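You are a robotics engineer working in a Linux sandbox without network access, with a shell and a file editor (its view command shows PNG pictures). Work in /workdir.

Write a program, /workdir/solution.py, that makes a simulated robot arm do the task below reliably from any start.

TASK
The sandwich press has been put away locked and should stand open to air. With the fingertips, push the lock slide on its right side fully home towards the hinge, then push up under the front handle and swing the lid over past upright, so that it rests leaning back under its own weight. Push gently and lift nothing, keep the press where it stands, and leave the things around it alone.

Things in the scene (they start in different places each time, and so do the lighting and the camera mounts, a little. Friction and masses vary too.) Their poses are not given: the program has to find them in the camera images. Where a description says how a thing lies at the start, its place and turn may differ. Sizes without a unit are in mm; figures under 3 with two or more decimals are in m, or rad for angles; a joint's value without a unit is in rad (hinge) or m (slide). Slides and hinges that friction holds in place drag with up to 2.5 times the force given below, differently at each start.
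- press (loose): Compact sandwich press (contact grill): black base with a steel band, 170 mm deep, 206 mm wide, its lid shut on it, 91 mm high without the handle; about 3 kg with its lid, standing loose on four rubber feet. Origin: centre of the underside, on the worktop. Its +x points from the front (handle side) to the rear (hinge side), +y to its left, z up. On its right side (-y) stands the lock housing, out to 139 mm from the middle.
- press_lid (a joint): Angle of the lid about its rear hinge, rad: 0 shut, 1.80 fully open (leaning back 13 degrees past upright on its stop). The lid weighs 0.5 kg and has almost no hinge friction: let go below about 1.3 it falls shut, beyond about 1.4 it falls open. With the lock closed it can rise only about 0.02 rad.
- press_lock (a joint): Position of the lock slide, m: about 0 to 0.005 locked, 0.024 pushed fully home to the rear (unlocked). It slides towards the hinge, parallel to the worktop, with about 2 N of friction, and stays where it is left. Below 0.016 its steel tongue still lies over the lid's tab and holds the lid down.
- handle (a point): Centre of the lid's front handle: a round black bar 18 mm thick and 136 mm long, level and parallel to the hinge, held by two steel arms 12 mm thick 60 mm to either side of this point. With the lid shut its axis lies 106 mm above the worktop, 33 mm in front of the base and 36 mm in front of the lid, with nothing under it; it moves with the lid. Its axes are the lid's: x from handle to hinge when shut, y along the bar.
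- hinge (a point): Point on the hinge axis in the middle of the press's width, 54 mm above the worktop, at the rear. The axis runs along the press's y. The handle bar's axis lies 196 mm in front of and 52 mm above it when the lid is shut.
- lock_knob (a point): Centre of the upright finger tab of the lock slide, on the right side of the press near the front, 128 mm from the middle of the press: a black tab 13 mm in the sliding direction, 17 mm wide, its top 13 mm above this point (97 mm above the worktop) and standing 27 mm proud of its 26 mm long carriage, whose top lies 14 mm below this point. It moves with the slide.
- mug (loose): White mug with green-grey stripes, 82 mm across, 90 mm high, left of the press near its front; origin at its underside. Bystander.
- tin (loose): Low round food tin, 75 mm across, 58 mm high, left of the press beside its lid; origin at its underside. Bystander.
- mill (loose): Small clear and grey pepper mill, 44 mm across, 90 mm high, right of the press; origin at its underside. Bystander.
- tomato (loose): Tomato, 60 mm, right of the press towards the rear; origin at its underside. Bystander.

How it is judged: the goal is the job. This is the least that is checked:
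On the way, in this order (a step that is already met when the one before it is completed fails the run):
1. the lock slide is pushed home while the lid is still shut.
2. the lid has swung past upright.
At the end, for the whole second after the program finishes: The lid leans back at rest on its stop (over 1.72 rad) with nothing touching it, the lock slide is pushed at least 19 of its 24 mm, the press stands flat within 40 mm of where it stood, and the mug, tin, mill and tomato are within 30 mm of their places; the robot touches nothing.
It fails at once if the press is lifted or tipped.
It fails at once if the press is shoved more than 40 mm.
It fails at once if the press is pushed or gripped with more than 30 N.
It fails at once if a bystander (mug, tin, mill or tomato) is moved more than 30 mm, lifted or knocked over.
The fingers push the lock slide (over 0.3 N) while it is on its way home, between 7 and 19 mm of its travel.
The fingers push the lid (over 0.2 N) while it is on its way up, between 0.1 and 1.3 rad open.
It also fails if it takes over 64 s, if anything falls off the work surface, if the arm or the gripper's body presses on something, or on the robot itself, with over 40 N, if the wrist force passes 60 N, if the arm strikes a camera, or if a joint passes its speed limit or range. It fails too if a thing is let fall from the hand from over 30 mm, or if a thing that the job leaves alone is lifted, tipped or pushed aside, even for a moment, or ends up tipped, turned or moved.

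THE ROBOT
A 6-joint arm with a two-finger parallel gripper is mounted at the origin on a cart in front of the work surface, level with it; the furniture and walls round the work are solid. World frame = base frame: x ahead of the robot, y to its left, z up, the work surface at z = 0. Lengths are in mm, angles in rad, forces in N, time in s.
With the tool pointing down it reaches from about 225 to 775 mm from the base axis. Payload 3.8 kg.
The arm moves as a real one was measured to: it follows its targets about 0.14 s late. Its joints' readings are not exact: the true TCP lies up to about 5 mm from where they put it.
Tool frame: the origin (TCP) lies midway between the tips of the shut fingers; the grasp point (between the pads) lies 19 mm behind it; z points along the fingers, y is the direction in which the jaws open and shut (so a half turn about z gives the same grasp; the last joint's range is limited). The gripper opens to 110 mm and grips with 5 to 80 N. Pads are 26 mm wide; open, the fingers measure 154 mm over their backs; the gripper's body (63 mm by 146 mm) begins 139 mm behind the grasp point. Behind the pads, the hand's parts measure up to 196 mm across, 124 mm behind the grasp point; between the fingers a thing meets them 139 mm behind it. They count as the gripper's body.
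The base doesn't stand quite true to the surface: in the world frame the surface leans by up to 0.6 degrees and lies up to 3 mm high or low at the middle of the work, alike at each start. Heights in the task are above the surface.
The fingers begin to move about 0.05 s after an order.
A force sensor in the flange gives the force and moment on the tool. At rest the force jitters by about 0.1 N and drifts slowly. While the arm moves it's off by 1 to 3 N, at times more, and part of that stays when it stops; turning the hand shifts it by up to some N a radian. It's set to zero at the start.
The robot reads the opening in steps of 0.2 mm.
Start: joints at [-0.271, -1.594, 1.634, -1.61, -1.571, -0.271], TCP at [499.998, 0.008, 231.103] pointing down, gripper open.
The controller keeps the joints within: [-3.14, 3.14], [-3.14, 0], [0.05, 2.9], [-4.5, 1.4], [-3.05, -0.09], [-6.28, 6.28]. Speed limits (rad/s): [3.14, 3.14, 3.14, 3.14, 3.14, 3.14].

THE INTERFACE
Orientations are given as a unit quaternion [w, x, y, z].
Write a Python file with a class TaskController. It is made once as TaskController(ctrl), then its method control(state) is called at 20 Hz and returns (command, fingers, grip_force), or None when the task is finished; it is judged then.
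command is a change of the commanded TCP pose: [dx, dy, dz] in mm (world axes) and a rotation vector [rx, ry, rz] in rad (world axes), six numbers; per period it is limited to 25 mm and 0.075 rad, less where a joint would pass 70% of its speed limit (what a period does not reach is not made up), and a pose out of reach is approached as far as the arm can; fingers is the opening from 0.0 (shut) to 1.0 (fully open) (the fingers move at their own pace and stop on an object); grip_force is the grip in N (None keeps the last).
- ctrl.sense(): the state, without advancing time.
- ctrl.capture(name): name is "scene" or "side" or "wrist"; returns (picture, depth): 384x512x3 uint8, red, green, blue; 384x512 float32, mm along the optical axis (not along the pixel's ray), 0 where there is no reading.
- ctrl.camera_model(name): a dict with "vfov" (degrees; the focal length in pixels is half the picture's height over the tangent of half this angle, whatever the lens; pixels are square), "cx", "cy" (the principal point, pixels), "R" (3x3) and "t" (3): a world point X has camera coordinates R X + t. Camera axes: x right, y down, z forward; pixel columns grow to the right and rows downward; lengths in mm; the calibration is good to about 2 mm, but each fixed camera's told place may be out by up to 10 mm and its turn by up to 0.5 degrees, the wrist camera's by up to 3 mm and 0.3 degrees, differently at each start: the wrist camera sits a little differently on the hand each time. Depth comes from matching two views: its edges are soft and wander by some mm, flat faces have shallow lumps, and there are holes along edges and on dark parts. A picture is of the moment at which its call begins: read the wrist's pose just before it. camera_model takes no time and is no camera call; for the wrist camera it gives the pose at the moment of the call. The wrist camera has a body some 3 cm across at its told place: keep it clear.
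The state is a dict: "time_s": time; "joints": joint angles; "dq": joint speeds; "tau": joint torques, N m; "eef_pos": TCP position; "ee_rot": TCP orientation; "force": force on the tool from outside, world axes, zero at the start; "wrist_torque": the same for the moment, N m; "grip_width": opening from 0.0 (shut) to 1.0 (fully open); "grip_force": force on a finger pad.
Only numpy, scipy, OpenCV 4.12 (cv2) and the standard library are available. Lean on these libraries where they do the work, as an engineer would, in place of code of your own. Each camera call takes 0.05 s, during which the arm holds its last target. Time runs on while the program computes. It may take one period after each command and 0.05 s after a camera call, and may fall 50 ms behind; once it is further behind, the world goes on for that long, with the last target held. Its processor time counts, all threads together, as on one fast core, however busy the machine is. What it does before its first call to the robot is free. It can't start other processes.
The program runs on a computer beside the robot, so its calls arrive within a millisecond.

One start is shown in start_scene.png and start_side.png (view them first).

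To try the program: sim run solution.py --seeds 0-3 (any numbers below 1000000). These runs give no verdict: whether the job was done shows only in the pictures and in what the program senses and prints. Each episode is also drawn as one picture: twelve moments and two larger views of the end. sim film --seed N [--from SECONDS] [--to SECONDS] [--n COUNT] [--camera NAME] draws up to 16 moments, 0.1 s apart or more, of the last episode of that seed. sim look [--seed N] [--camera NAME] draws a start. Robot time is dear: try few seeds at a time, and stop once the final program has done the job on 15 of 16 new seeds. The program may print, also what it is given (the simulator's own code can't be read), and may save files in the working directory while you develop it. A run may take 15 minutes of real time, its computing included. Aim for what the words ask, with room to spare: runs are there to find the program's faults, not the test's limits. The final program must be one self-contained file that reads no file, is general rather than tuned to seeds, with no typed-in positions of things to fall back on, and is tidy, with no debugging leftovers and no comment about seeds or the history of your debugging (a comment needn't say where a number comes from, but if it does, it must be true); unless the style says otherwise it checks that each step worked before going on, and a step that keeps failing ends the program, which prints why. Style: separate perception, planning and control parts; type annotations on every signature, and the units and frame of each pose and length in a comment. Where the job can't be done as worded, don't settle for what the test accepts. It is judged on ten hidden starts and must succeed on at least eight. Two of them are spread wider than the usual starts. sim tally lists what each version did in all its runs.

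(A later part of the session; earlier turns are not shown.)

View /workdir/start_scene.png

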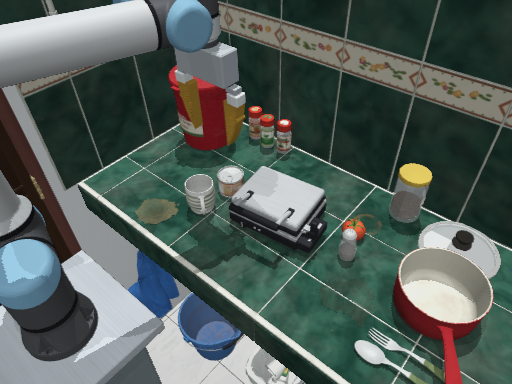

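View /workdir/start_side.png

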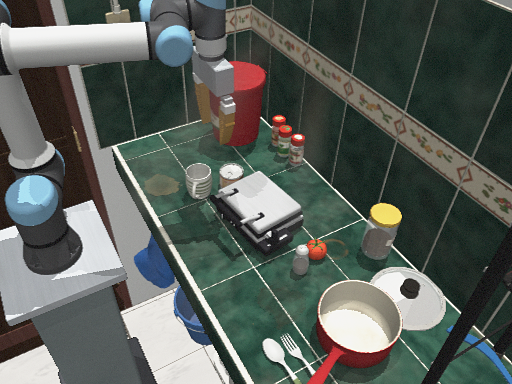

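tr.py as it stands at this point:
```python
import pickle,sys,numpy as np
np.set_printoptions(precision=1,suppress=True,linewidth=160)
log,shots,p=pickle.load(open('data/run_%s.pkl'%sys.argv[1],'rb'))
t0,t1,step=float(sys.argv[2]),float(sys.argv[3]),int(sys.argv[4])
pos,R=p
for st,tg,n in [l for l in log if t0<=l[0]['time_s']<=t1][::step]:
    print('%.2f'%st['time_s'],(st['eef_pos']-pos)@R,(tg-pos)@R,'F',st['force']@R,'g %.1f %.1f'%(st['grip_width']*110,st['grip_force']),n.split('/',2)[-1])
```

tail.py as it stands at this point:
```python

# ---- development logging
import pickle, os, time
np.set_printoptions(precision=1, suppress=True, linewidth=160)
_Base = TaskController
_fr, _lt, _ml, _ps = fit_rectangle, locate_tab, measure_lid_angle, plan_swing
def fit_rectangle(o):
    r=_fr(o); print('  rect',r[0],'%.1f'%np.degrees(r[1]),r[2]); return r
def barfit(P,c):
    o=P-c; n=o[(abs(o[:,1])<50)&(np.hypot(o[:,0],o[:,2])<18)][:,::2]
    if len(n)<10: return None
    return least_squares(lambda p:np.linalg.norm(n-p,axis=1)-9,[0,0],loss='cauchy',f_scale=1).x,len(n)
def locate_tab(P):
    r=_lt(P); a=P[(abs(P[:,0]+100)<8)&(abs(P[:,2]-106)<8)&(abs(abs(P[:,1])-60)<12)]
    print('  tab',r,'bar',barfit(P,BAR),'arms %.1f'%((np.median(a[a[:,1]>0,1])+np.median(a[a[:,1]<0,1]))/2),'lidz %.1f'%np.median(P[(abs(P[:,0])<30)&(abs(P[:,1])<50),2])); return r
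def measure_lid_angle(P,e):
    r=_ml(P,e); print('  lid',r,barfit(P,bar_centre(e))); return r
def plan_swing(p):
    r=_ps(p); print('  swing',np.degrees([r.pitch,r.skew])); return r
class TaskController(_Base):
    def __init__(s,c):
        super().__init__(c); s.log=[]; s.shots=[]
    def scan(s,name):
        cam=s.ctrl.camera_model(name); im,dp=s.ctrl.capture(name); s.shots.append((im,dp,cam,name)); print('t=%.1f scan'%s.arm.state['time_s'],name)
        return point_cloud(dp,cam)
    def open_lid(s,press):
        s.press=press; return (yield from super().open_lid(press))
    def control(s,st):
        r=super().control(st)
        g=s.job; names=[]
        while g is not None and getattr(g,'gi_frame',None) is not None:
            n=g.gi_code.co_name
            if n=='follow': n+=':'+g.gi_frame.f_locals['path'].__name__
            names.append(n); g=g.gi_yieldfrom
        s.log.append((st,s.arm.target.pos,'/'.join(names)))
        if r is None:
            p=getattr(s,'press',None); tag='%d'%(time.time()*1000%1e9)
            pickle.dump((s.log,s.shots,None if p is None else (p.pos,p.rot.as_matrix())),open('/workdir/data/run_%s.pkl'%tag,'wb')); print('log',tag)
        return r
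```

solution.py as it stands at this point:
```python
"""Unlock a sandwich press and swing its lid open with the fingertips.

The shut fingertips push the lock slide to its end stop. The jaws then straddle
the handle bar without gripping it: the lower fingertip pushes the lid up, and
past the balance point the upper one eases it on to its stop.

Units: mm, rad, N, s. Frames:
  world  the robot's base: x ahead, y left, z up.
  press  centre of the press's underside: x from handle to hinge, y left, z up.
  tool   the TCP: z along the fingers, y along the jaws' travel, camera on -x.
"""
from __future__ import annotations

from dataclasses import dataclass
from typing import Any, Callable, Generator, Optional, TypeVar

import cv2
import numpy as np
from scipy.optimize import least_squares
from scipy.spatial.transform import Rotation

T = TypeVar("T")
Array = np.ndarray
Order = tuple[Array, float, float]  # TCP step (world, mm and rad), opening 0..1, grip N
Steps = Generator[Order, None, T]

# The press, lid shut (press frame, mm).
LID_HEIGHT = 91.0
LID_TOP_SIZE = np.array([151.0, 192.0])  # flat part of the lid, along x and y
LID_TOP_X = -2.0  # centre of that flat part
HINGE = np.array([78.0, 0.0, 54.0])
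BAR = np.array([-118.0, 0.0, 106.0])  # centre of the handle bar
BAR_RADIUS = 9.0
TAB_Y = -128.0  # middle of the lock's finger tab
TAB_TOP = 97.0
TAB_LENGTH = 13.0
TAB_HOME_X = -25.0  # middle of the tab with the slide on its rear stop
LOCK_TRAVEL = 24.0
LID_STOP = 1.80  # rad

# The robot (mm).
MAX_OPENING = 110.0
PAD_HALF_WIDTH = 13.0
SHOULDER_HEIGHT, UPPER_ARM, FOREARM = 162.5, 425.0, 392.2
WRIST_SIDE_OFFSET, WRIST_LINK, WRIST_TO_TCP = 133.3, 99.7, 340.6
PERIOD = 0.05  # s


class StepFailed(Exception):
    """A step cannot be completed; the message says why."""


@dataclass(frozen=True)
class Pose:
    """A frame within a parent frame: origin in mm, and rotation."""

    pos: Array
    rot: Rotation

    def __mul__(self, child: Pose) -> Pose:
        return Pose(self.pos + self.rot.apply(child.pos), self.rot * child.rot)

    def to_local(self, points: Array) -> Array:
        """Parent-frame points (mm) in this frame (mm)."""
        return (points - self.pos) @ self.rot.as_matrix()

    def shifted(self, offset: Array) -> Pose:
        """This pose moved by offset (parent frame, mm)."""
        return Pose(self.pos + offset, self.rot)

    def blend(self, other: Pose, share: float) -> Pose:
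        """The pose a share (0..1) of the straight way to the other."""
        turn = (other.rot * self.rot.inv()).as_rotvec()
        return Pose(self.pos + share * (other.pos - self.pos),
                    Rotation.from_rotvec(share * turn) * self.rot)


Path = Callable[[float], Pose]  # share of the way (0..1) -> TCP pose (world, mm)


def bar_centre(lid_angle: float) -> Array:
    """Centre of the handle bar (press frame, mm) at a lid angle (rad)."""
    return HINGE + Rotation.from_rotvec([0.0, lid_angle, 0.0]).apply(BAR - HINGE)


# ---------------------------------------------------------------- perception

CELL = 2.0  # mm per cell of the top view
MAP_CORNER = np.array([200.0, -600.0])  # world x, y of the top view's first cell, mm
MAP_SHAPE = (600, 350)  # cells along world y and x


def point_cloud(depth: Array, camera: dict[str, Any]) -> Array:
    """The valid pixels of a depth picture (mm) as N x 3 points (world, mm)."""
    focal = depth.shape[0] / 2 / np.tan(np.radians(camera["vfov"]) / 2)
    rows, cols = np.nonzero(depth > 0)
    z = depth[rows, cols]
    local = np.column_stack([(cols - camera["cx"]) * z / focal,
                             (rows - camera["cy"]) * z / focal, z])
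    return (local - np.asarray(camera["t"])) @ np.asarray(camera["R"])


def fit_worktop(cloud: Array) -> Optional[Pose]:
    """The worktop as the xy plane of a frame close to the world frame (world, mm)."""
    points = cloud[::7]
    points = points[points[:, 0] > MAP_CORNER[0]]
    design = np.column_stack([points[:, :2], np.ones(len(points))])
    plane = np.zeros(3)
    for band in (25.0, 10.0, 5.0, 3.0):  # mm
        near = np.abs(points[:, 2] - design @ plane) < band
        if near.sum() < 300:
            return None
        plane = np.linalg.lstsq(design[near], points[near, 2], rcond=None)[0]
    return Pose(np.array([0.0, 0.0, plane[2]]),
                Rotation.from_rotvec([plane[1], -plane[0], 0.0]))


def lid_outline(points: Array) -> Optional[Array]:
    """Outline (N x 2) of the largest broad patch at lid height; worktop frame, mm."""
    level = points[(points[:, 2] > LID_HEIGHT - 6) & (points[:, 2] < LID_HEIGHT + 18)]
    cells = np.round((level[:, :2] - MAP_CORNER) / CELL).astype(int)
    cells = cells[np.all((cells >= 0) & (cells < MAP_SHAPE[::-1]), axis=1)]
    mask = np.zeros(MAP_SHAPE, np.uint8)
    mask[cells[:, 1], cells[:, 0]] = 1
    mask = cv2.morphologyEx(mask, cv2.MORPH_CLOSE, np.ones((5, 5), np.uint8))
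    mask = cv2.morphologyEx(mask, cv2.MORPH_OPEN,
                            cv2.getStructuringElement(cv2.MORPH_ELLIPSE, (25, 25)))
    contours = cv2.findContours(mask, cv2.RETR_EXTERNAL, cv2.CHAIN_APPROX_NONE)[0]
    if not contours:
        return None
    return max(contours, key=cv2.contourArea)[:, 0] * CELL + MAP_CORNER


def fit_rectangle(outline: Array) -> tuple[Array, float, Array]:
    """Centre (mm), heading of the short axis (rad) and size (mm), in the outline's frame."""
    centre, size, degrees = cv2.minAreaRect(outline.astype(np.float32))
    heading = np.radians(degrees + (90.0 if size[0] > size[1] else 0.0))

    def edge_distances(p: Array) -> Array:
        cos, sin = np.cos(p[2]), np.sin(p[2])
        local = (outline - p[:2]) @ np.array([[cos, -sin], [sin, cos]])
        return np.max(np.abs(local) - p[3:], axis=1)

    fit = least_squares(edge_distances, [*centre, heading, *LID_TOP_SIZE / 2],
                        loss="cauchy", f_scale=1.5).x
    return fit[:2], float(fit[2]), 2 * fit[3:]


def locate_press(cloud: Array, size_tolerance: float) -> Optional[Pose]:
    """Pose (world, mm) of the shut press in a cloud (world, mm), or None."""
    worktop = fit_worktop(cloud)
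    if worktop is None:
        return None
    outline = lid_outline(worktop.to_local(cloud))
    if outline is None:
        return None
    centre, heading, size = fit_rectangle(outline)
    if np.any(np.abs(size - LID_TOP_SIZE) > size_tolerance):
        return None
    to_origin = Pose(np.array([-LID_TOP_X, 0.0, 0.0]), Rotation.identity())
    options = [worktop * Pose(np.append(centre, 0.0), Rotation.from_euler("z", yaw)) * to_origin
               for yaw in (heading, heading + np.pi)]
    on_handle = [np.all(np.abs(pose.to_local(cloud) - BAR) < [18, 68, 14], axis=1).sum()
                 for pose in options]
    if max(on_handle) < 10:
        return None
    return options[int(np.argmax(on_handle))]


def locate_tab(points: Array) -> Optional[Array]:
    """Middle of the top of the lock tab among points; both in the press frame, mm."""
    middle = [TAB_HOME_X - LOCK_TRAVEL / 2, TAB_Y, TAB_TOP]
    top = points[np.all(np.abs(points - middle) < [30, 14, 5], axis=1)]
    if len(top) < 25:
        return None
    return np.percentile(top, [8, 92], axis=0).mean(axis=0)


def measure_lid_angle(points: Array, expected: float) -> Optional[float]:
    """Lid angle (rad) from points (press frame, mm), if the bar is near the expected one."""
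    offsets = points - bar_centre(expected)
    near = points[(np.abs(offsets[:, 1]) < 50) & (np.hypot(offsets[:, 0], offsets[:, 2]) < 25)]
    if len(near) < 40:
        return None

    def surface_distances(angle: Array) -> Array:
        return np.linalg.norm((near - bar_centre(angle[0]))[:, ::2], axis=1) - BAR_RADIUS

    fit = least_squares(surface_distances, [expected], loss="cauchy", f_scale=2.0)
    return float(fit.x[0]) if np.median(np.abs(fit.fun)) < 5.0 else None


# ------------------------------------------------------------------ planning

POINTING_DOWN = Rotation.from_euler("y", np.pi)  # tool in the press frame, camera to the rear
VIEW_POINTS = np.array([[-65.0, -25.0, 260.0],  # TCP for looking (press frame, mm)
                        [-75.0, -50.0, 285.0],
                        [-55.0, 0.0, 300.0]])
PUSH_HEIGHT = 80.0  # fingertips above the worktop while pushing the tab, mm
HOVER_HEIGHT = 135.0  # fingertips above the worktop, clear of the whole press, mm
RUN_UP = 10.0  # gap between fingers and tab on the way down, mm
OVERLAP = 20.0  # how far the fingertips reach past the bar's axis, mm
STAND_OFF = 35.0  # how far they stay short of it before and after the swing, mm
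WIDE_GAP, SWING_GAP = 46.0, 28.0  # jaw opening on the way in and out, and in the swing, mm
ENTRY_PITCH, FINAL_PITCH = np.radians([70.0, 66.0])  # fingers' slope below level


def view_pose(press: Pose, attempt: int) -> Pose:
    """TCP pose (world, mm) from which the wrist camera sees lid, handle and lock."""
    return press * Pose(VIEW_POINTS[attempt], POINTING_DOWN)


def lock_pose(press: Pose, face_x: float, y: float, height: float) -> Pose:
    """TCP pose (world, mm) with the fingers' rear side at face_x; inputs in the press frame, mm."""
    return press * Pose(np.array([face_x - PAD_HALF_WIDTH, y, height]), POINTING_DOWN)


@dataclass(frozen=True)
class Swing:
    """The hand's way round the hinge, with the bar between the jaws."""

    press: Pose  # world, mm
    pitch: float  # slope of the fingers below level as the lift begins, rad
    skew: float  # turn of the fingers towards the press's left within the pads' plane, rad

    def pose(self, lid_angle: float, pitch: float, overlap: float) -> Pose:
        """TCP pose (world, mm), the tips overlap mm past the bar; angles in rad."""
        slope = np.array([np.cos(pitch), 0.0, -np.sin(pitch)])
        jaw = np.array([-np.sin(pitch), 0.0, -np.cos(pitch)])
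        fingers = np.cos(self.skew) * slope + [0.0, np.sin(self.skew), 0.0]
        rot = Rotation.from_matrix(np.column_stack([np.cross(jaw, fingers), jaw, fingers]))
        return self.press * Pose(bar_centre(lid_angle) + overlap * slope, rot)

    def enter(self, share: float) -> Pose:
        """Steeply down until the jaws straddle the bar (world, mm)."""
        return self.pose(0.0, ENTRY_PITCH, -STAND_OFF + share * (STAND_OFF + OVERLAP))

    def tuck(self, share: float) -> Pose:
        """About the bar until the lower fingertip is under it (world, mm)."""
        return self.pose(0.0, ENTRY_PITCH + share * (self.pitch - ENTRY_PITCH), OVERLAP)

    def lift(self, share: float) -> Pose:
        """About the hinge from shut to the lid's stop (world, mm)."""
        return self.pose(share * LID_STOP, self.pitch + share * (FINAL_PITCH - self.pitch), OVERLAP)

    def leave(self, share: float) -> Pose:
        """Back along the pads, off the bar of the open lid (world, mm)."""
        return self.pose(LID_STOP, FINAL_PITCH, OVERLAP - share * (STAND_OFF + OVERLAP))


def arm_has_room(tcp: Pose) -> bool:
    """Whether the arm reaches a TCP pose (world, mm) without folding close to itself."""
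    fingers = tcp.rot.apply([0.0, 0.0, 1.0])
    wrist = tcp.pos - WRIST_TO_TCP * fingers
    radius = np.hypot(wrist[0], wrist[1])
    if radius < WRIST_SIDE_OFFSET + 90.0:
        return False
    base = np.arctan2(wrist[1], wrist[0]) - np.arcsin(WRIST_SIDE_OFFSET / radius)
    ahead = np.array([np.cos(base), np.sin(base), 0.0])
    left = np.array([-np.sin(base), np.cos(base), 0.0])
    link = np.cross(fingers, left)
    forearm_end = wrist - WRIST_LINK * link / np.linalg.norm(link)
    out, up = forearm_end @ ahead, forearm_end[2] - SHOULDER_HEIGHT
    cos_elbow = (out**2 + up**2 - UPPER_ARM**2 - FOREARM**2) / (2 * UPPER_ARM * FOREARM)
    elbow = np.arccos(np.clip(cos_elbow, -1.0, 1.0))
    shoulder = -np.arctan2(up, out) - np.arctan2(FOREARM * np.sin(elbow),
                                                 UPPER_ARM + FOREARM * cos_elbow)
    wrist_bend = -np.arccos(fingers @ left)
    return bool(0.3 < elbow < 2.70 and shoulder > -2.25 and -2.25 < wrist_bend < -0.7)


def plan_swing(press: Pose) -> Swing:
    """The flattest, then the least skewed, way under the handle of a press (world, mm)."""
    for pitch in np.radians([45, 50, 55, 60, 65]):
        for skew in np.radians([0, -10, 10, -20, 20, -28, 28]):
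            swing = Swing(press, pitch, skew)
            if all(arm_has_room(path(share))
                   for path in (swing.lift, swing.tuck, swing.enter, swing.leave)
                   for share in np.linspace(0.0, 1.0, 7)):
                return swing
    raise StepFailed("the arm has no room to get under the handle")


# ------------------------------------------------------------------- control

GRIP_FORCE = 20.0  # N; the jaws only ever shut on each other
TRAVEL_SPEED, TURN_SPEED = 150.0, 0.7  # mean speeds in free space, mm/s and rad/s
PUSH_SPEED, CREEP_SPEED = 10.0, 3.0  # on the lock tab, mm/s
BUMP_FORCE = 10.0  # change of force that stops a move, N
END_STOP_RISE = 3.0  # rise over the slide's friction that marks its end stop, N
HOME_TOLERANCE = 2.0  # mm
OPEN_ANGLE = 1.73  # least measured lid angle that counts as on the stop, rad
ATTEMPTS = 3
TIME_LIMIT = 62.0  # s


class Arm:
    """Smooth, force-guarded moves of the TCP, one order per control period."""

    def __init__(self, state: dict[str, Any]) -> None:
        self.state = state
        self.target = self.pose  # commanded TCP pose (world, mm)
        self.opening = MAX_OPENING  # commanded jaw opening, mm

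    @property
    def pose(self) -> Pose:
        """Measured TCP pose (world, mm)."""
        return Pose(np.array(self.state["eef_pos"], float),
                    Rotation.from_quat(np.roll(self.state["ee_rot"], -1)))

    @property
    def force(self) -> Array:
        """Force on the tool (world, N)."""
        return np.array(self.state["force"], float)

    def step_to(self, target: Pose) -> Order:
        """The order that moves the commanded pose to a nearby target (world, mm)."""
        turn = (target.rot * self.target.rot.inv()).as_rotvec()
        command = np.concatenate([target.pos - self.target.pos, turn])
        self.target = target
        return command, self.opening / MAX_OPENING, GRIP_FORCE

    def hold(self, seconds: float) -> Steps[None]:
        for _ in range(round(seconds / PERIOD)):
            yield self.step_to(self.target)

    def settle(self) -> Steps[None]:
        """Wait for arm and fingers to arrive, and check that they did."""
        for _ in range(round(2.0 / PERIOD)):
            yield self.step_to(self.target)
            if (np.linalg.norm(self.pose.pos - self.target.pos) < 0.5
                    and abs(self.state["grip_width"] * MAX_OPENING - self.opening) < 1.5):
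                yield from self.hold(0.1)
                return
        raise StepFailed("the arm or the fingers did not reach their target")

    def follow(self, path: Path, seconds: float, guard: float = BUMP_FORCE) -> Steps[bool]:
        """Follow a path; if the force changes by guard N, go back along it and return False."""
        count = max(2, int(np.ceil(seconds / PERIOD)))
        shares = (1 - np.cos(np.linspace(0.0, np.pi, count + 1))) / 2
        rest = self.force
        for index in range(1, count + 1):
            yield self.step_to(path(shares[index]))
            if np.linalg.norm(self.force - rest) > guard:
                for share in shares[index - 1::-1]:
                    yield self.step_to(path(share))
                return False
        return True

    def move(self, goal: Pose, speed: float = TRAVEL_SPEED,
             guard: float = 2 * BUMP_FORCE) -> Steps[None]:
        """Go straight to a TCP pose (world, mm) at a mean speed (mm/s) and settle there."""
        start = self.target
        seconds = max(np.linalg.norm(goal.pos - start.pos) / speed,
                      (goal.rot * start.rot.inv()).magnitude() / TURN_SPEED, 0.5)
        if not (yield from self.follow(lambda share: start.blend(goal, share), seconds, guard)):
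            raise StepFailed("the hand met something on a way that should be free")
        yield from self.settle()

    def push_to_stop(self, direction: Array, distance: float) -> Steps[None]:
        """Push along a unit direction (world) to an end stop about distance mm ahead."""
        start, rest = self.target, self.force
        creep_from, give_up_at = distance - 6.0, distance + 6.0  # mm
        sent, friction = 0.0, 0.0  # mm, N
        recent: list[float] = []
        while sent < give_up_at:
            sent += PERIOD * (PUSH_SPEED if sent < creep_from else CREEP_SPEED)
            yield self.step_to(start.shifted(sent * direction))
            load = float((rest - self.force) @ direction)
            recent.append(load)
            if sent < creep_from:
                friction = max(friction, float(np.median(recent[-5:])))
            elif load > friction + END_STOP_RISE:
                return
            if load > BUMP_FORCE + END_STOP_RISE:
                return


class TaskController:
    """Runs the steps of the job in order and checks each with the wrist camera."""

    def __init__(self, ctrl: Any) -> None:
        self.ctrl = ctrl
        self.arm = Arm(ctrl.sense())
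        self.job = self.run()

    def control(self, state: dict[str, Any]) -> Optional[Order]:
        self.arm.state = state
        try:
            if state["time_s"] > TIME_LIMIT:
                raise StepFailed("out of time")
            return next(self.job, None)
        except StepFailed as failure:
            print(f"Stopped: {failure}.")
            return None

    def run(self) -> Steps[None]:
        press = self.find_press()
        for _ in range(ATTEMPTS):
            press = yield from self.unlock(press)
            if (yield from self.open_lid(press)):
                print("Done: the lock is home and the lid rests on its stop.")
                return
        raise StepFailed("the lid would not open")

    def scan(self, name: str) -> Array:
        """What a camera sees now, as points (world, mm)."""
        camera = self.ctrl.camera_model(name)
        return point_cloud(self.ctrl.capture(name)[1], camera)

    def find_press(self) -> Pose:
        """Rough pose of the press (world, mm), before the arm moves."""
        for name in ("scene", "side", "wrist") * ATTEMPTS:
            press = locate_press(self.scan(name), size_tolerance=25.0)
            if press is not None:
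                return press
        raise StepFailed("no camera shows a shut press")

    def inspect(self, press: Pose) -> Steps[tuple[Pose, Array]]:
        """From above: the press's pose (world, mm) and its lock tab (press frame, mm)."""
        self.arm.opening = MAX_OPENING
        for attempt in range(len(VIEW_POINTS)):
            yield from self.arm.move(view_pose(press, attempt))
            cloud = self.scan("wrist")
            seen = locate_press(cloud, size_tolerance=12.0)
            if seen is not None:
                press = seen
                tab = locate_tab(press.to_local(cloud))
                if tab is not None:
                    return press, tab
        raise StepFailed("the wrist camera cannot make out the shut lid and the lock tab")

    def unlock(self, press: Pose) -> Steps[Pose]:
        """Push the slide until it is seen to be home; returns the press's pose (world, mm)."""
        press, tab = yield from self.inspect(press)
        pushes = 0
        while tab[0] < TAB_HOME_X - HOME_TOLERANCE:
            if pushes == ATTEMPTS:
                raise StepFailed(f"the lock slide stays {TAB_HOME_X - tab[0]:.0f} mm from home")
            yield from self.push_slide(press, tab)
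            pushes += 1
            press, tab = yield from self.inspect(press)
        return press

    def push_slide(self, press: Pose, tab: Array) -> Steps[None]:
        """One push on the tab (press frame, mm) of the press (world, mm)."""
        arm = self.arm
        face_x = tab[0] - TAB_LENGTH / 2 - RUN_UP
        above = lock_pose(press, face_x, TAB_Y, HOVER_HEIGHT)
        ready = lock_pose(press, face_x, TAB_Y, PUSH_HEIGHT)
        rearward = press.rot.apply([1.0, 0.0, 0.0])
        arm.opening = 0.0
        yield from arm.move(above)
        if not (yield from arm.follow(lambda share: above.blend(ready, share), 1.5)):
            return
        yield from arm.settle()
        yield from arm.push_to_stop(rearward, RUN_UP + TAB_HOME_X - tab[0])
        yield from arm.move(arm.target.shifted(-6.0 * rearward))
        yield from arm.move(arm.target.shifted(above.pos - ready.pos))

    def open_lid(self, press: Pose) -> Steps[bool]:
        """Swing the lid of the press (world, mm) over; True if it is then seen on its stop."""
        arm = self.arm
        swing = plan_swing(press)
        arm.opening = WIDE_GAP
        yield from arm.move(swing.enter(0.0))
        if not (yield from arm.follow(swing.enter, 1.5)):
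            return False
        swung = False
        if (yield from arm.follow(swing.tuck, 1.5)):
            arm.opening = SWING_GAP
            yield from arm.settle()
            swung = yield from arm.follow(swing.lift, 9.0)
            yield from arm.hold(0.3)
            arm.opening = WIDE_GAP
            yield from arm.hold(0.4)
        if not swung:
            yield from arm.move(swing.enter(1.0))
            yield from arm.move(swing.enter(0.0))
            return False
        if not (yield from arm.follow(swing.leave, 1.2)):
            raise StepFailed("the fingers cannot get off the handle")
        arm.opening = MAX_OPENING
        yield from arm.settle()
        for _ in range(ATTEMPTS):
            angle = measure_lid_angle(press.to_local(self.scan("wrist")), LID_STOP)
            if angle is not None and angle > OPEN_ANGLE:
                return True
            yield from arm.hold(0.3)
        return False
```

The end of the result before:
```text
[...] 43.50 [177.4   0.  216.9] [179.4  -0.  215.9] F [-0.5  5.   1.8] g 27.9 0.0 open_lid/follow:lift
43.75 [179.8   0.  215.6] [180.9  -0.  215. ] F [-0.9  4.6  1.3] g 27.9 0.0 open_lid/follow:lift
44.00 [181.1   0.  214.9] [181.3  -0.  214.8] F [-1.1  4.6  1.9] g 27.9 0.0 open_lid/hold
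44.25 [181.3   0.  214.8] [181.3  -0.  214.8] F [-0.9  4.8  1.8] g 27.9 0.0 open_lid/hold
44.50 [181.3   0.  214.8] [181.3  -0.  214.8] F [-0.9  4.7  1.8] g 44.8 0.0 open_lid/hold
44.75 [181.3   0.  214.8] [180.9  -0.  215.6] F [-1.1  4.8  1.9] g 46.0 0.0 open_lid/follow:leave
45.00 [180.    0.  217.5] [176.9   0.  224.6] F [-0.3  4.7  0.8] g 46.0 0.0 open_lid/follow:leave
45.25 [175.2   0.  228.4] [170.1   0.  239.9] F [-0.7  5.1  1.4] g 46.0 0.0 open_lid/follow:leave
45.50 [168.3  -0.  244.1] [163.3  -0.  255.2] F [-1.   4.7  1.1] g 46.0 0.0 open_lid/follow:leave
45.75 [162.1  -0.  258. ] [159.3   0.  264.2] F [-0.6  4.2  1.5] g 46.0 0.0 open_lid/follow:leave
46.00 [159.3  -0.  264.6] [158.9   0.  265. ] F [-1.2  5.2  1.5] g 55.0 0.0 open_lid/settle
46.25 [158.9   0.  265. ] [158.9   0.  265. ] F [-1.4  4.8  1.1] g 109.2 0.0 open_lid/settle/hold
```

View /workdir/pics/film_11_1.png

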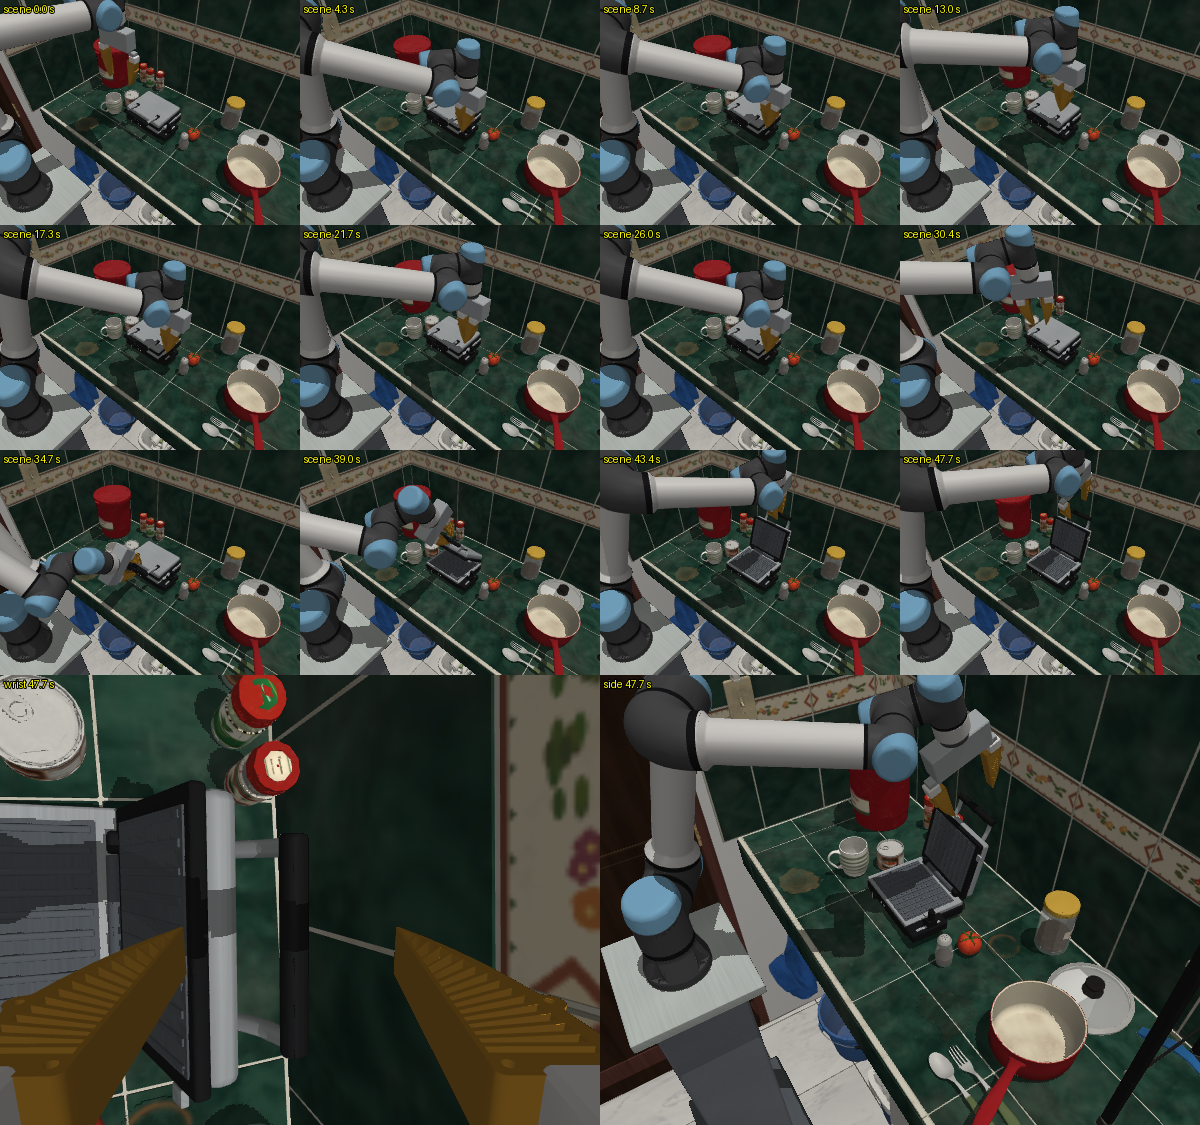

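```bash
cd /workdir; cat > t3.py <<'E'
import pickle,sys,numpy as np
from solution import *
np.set_printoptions(precision=1,suppress=True)
rows=[]
for tag in sys.argv[1:]:
    log,shots,p=pickle.load(open('data/run_%s.pkl'%tag,'rb'))
    r=[];r2=[]
    for im,dp,cam,n in shots[1:5]:
        c=point_cloud(dp,cam); pr=locate_press(c,12.); P=pr.to_local(c); col=im[dp>0]
        k=(abs(P[:,0]+40)<40)&(abs(P[:,1]+120)<25); Q=P[k]
        a=np.zeros((300,480,3),np.uint8); b=a.copy()
        for q,cc in zip(Q,cv2.applyColorMap(np.clip((Q[:,2]-40)*4,0,255).astype(np.uint8),cv2.COLORMAP_TURBO)[:,0]):
            cv2.circle(a,(int((q[0]+80)*6),int((-95-q[1])*6)),2,tuple(map(int,cc)),-1)
            if abs(q[1]+128)<6: cv2.circle(b,(int((q[0]+80)*6),int((105-q[2])*5)),2,tuple(map(int,cc)),-1)
        for g in range(0,480,60): cv2.line(a,(g,0),(g,299),(90,90,90));cv2.line(b,(g,0),(g,299),(90,90,90))
        r.append(a);r2.append(b)
    rows+=[np.hstack(r),np.hstack(r2)]
cv2.imwrite('pics/a.png',np.vstack(rows))
cv2.imwrite('pics/b.png',cv2.resize(np.hstack([shots[1][0],shots[2][0]])[...,::-1],None,fx=2,fy=2))
E
python3 t3.py 216711571 216743267; python3 tr.py 216711571 0 1 1 2>&1 | tail -1
```

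View /workdir/pics/a.png

View /workdir/pics/b.png

```text
TypeError: cannot unpack non-iterable NoneType object
```

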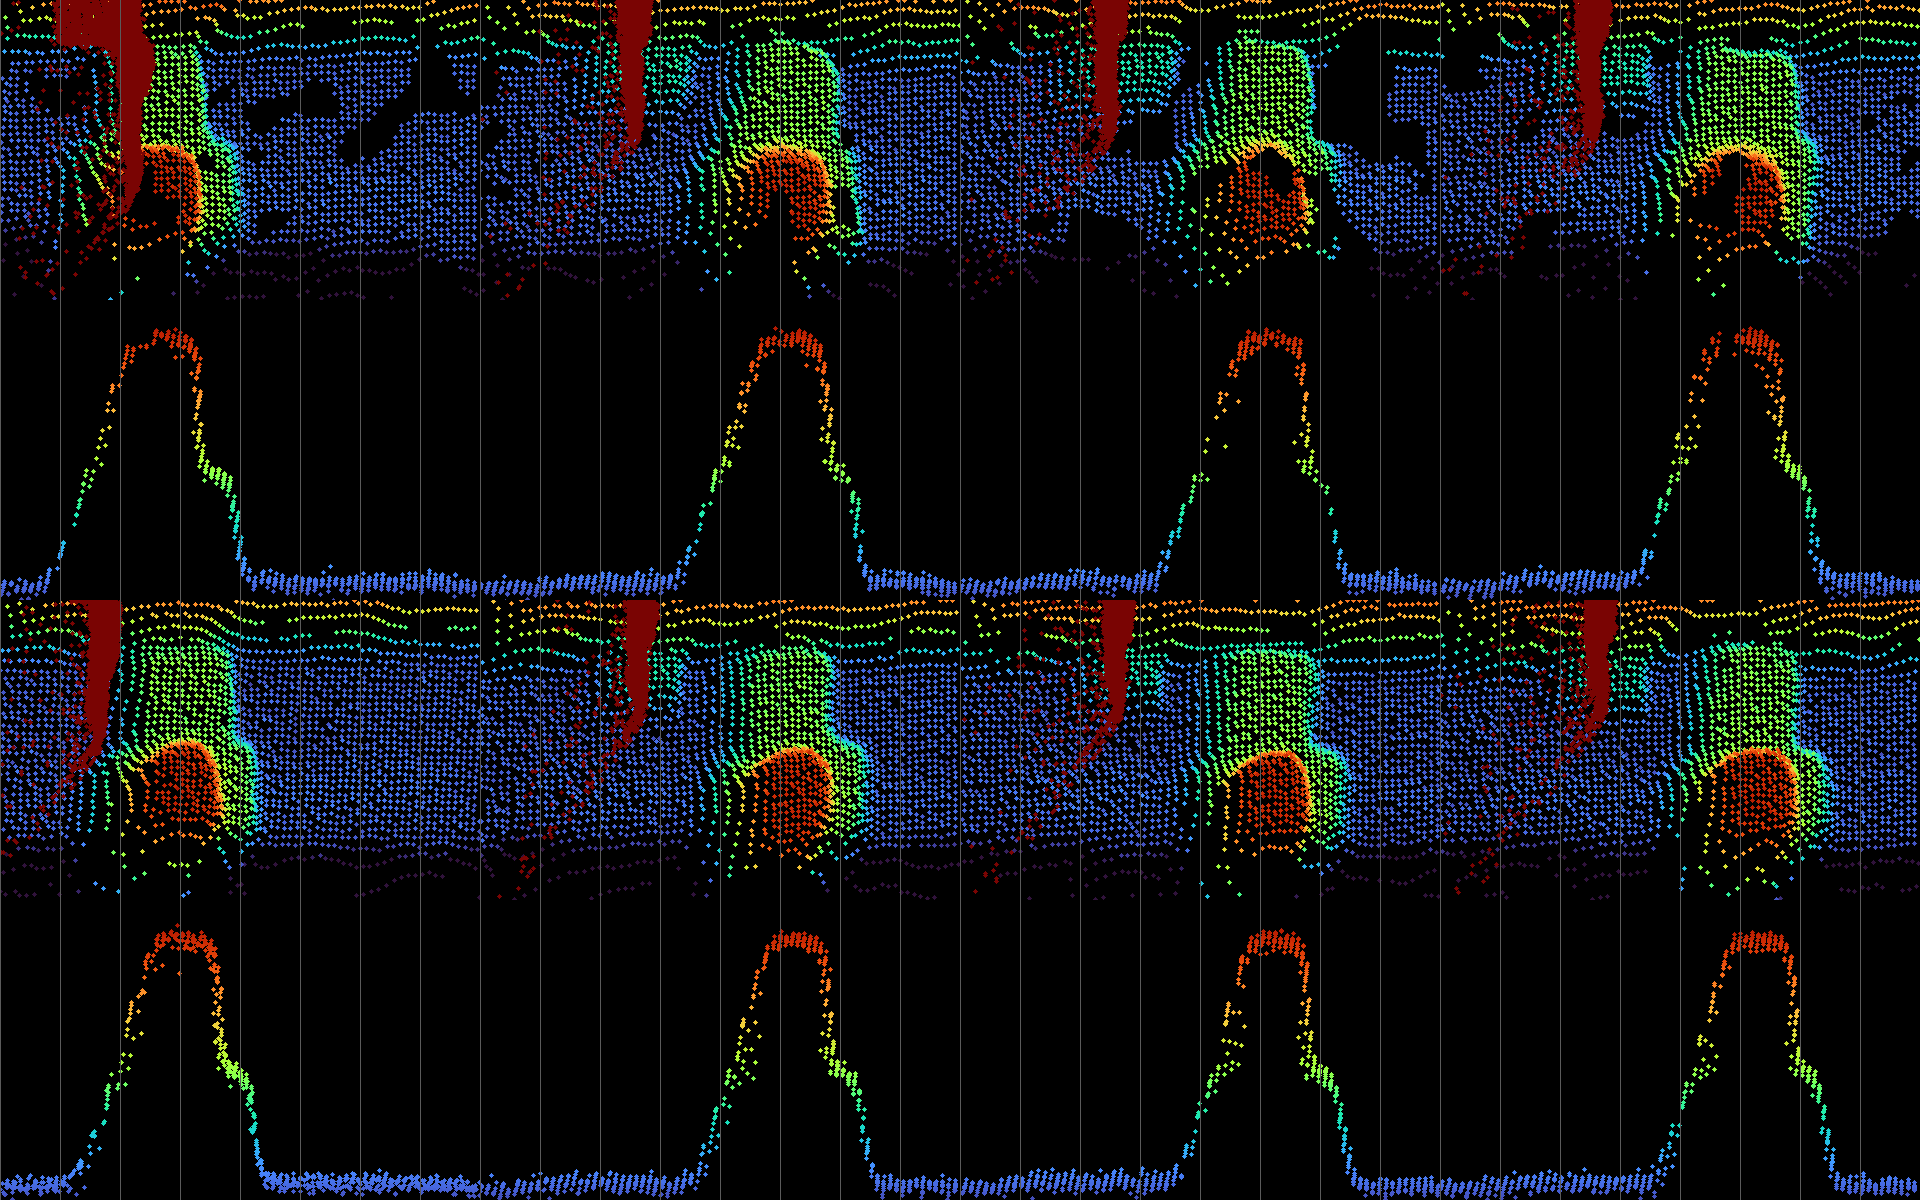

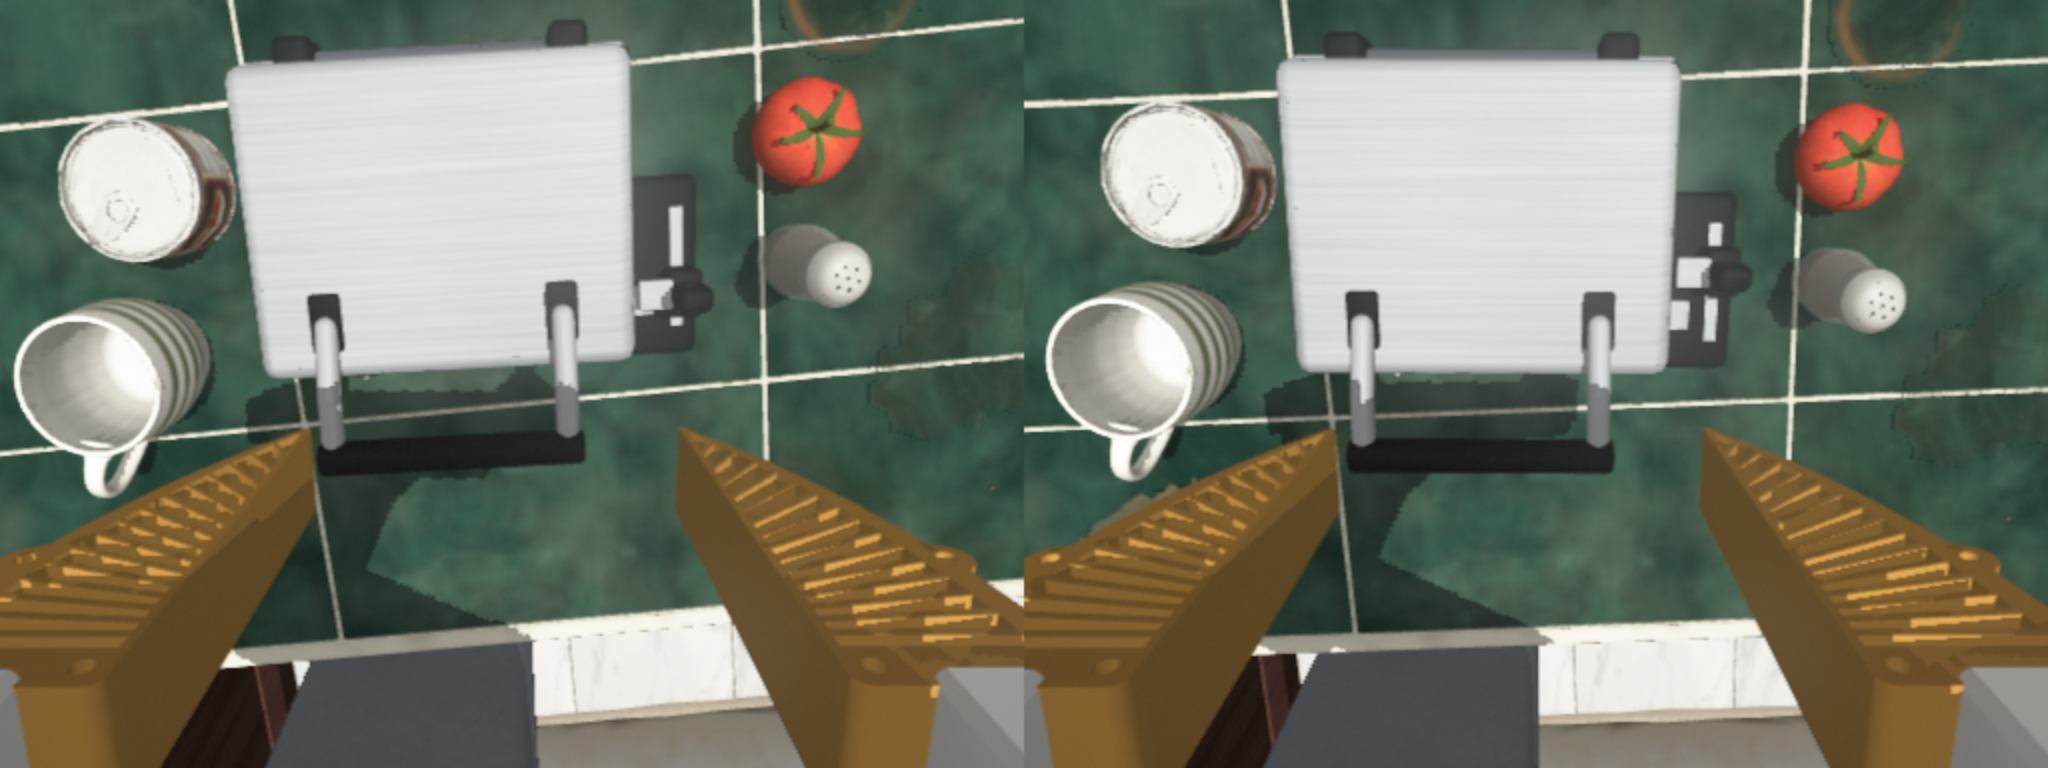

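```bash
cd /workdir; python3 - <<'E'
s=open('solution.py').read()
def rep(a,b):
    global s
    assert s.count(a)==1,a
    s=s.replace(a,b)
rep("TAB_HOME_X = -25.0  # middle of the tab with the slide on its rear stop\n","TONGUE_Y, TONGUE_TOP = -111.5, 70.0  # the slide's steel tongue, abreast of the tab\nTAB_HOME_X = -27.5  # middle of the tab with the slide on its rear stop\n")
a=s.index("def locate_tab"); b=s.index("def measure_lid_angle")
s=s[:a]+'''def locate_tab(points: Array) -> Optional[float]:
    """The x of the lock tab's middle among points; both in the press frame, mm."""
    mid_travel = TAB_HOME_X - LOCK_TRAVEL / 2
    on_tab = np.all(np.abs(points - [mid_travel, TAB_Y, TAB_TOP]) < [30, 14, 5], axis=1)
    # The bright tongue moves with the tab and shows where the black tab leaves holes.
    on_tongue = np.all(np.abs(points - [mid_travel, TONGUE_Y, TONGUE_TOP]) < [30, 4.5, 3], axis=1)
    along = points[on_tab | on_tongue, 0]
    if len(along) < 40:
        return None
    return float(np.percentile(along, [8, 92]).mean())


'''+s[b:]
rep('''OVERLAP = 20.0  # how far the fingertips reach past the bar's axis, mm
STAND_OFF = 35.0  # how far they stay short of it before and after the swing, mm
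WIDE_GAP, SWING_GAP = 46.0, 28.0  # jaw opening on the way in and out, and in the swing, mm
ENTRY_PITCH, FINAL_PITCH = np.radians([70.0, 66.0])  # fingers' slope below level
''','''WIDE_GAP, SWING_GAP = 46.0, 32.0  # jaw opening on the way in and out, and in the swing, mm
ENTRY_PITCH, FINAL_PITCH = np.radians([66.0, 66.0])  # fingers' slope below level
STAND_OFF = 35.0  # how far the tips stay short of the bar's axis before and after, mm
ENTRY_OVERLAP = 14.0  # how far they reach past it on entering, mm
# Overlap (mm) at these lid angles (rad). Drawing the pad back while the lid is
# heaviest makes its friction pull the bar up instead of wedging it at the hinge.
LIFT_ANGLES = (0.0, 0.7, LID_STOP)
LIFT_OVERLAPS = (29.0, 17.0, 23.0)
''')
rep("ENTRY_PITCH, FINAL_PITCH = np.radians([66.0, 66.0])  # fingers' slope below level","STEEP_PITCH = np.radians(66.0)  # fingers' slope below level on the way in and out")
a=s.index("    def pose(self, lid_angle"); b=s.index("def arm_has_room")
s=s[:a]+'''    def pose(self, lid_angle: float, pitch: float, overlap: float) -> Pose:
        """TCP pose (world, mm), the tips' leading corner overlap mm past the bar; angles in rad."""
        slope = np.array([np.cos(pitch), 0.0, -np.sin(pitch)])
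        jaw = np.array([-np.sin(pitch), 0.0, -np.cos(pitch)])
        fingers = np.cos(self.skew) * slope + [0.0, np.sin(self.skew), 0.0]
        rot = Rotation.from_matrix(np.column_stack([np.cross(jaw, fingers), jaw, fingers]))
        corner_lead = TIP_HALF_WIDTH * abs(np.sin(self.skew))
        return self.press * Pose(bar_centre(lid_angle) + (overlap - corner_lead) * slope, rot)

    def enter(self, share: float) -> Pose:
        """Steeply down until the jaws straddle the bar (world, mm)."""
        return self.pose(0.0, STEEP_PITCH, between(-STAND_OFF, ENTRY_OVERLAP, share))

    def tuck(self, share: float) -> Pose:
        """About the bar until the lower fingertip is under it (world, mm)."""
        return self.pose(0.0, between(STEEP_PITCH, self.pitch, share),
                         between(ENTRY_OVERLAP, LIFT_OVERLAPS[0], share))

    def lift(self, share: float) -> Pose:
        """About the hinge from shut to the lid's stop (world, mm)."""
        angle = share * LID_STOP
        return self.pose(angle, between(self.pitch, STEEP_PITCH, share),
                         np.interp(angle, LIFT_ANGLES, LIFT_OVERLAPS))

    def leave(self, share: float) -> Pose:
        """Back along the pads, off the bar of the open lid (world, mm)."""
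        return self.pose(LID_STOP, STEEP_PITCH, between(LIFT_OVERLAPS[-1], -STAND_OFF, share))


'''+s[b:]
rep("def view_pose(",'''def between(start: float, end: float, share: float) -> float:
    """The value a share (0..1) of the way from start to end."""
    return start + share * (end - start)


def view_pose(''')
rep("PAD_HALF_WIDTH = 13.0","TIP_HALF_WIDTH = 11.0")
rep("face_x - PAD_HALF_WIDTH, y, height","face_x - TIP_HALF_WIDTH, TAB_Y, height")
rep("face_x: float, y: float, height","face_x: float, height")
rep("face_x, TAB_Y, HOVER","face_x, HOVER"); rep("face_x, TAB_Y, PUSH","face_x, PUSH")
rep("RUN_UP = 10.0","RUN_UP = 12.0")
s=s.replace("tab[0]","tab_x")
rep("Steps[tuple[Pose, Array]]","Steps[tuple[Pose, float]]")
rep("and its lock tab (press frame, mm)","and its lock tab's x (press frame, mm)")
rep("tab = locate_tab","tab_x = locate_tab"); rep("if tab is not None","if tab_x is not None"); rep("return press, tab\n","return press, tab_x\n")
s=s.replace("press, tab = yield","press, tab_x = yield"); rep("push_slide(press, tab)","push_slide(press, tab_x)"); rep("tab: Array","tab_x: float")
rep("One push on the tab (press frame, mm) of","One push on the tab at tab_x (press frame, mm) of")
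rep("HOME_TOLERANCE = 2.0","HOME_TOLERANCE = 2.5")
rep("        arm.opening = MAX_OPENING\n        yield from arm.settle()\n        for _","        yield from arm.settle()\n        for _")
open('solution.py','w').write(s)
s=open('tail.py').read()
s=s.replace("    def open_lid(s,press):\n        s.press=press; return (yield from super().open_lid(press))","""    def open_lid(s,press):
        s.press=press; a=s.arm; f=a.follow
        def follow(path,*k):
            if path.__name__ in ('enter','lift'):
                P=press.to_local(s.scan('wrist')); T=a.pose.to_local(P@press.rot.as_matrix().T+press.pos)
                print('  bar at',path.__name__,barfit(P[T[:,0]<-25],BAR))
            return (yield from f(path,*k))
        a.follow=follow
        r=yield from super().open_lid(press); a.follow=f
        return r""").replace("n+=':'+g.gi_frame.f_locals['path'].__name__","n=g.gi_frame.f_locals['path'].__name__")
open('tail.py','w').write(s)
E
cat > t4.py <<'E'
import pickle,sys,numpy as np
from solution import *
for tag in sys.argv[1:]:
    log,shots,p=pickle.load(open('data/run_%s.pkl'%tag,'rb'))
    for im,dp,cam,n in shots[1:5]:
        c=point_cloud(dp,cam); pr=locate_press(c,12.); print('%.1f'%locate_tab(pr.to_local(c)),end=' ')
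    print()
E
python3 t4.py 216711571 216743267; cat solution.py tail.py > dev.py; sim run dev.py --seeds 0-3
```

```text
-52.7 -28.2 -28.4 -29.2 
-49.1 -27.8 -28.1 -27.4 
seed 0: ran (31.4 s)
  peaks (forces smoothed over 0.04 s; joint_speed as a share of its limit): {'wrist_N': 10.77, 'joint_speed': 0.28}
  printed:
    t=0.0 scan scene
      rect [ 524.5 -189.9] 159.1 [141.3 190. ]
    t=1.7 scan wrist
      rect [ 533.2 -181.2] 159.1 [151.8 189. ]
      tab -52.66695771005136 bar (array([-1.2,  0.3]), 1345) arms 0.7 lidz 91.6
    t=13.0 scan wrist
      rect [ 533.1 -181.4] 159.1 [151.2 189.8]
      tab -29.03745772728187 bar (array([-0.8,  0.2]), 1416) arms 0.8 lidz 91.6
      swing [ 45. -20.]
    t=15.5 scan wrist
      bar at enter (array([ 1.2, -0.2]), 1012)
    t=18.9 scan wrist
      bar at lift (array([1.4, 0.2]), 722)
    t=30.1 scan wrist
      lid 1.8030738418851244 (array([1.2, 0.2]), 2535)
    Done: the lock is home and the lid rests on its stop.
    log 216967695
seed 1: ran (30.65 s)
  peaks (forces smoothed over 0.04 s; joint_speed as a share of its limit): {'wrist_N': 9.49, 'joint_speed': 0.4}
  printed:
    t=0.0 scan scene
      rect [ 577.5 -118.3] 174.9 [149.5 186.1]
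    t=1.4 scan wrist
      rect [ 579.8 -109. ] 178.2 [150.8 189.3]
      tab -49.143803735612465 bar (array([-0.5, -0.2]), 1292) arms 0.2 lidz 91.4
    t=12.1 scan wrist
      rect [ 579.5 -108.5] 178.0 [150.2 190.7]
      tab -27.83387332813004 bar (array([-0.8,  0. ]), 1225) arms -0.8 lidz 91.4
      swing [45. 10.]
    t=14.8 scan wrist
      bar at enter (array([ 0.3, -0.9]), 676)
    t=18.1 scan wrist
      bar at lift (array([-0.2, -1.4]), 1929)
    t=29.3 scan wrist
      lid 1.8009416042062536 (array([-0.8, -0.9]), 3186)
    Done: the lock is home and the lid rests on its stop.
    log 216968897
seed 2: ran (31.05 s)
  peaks (forces smoothed over 0.04 s; joint_speed as a share of its limit): {'wrist_N': 9.47, 'joint_speed': 0.3}
  printed:
    t=0.0 scan scene
      rect [ 537.2 -124.9] 140.9 [143.8 183. ]
    t=1.4 scan wrist
      rect [ 544.9 -127.2] 142.1 [149.2 189.4]
      tab -50.71506825809352 bar (array([-0.2, -0.5]), 1345) arms 1.2 lidz 91.2
    t=12.6 scan wrist
      rect [ 544.8 -127.3] 141.7 [149.7 188.9]
      tab -28.00375820787587 bar (array([ 0. , -0.5]), 1392) arms 0.5 lidz 91.2
      swing [45.  0.]
    t=15.2 scan wrist
      bar at enter (array([ 2.2, -1.2]), 889)
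    t=18.5 scan wrist
      bar at lift (array([ 2.2, -1.9]), 1439)
    t=29.7 scan wrist
      lid 1.8094271303527798 (array([ 2.3, -0.4]), 3197)
    Done: the lock is home and the lid rests on its stop.
    log 216970996
seed 3: ran (30.75 s)
  peaks (forces smoothed over 0.04 s; joint_speed as a share of its limit): {'wrist_N': 10.39, 'joint_speed': 0.44}
  printed:
    t=0.0 scan scene
      rect [ 533.2 -131.3] 165.9 [142.6 186.8]
    t=1.4 scan wrist
      rect [ 539.7 -123.5] 166.8 [150.4 187.4]
      tab -52.47370030286167 bar (array([-0.1, -0.3]), 1327) arms 0.8 lidz 91.1
    t=12.2 scan wrist
      rect [ 540.  -123.1] 166.8 [150.3 188.5]
      tab -28.724993418333554 bar (array([-0.2, -0.4]), 1163) arms 0.7 lidz 91.2
      swing [45. 20.]
    t=14.8 scan wrist
      bar at enter (array([-0.1, -0.5]), 376)
    t=18.2 scan wrist
      bar at lift (array([-0.6, -0.8]), 1979)
    t=29.4 scan wrist
      lid 1.79762991002881 (array([-1.1, -0.3]), 2940)
    Done: the lock is home and the lid rests on its stop.
    log 216967742
seed 0 drawn, picture: /workdir/pics/film_15_0.png
seed 1 drawn, picture: /workdir/pics/film_15_1.png
seed 2 drawn, picture: /workdir/pics/film_15_2.png
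seed 3 drawn, picture: /workdir/pics/film_15_3.png
4 run
```

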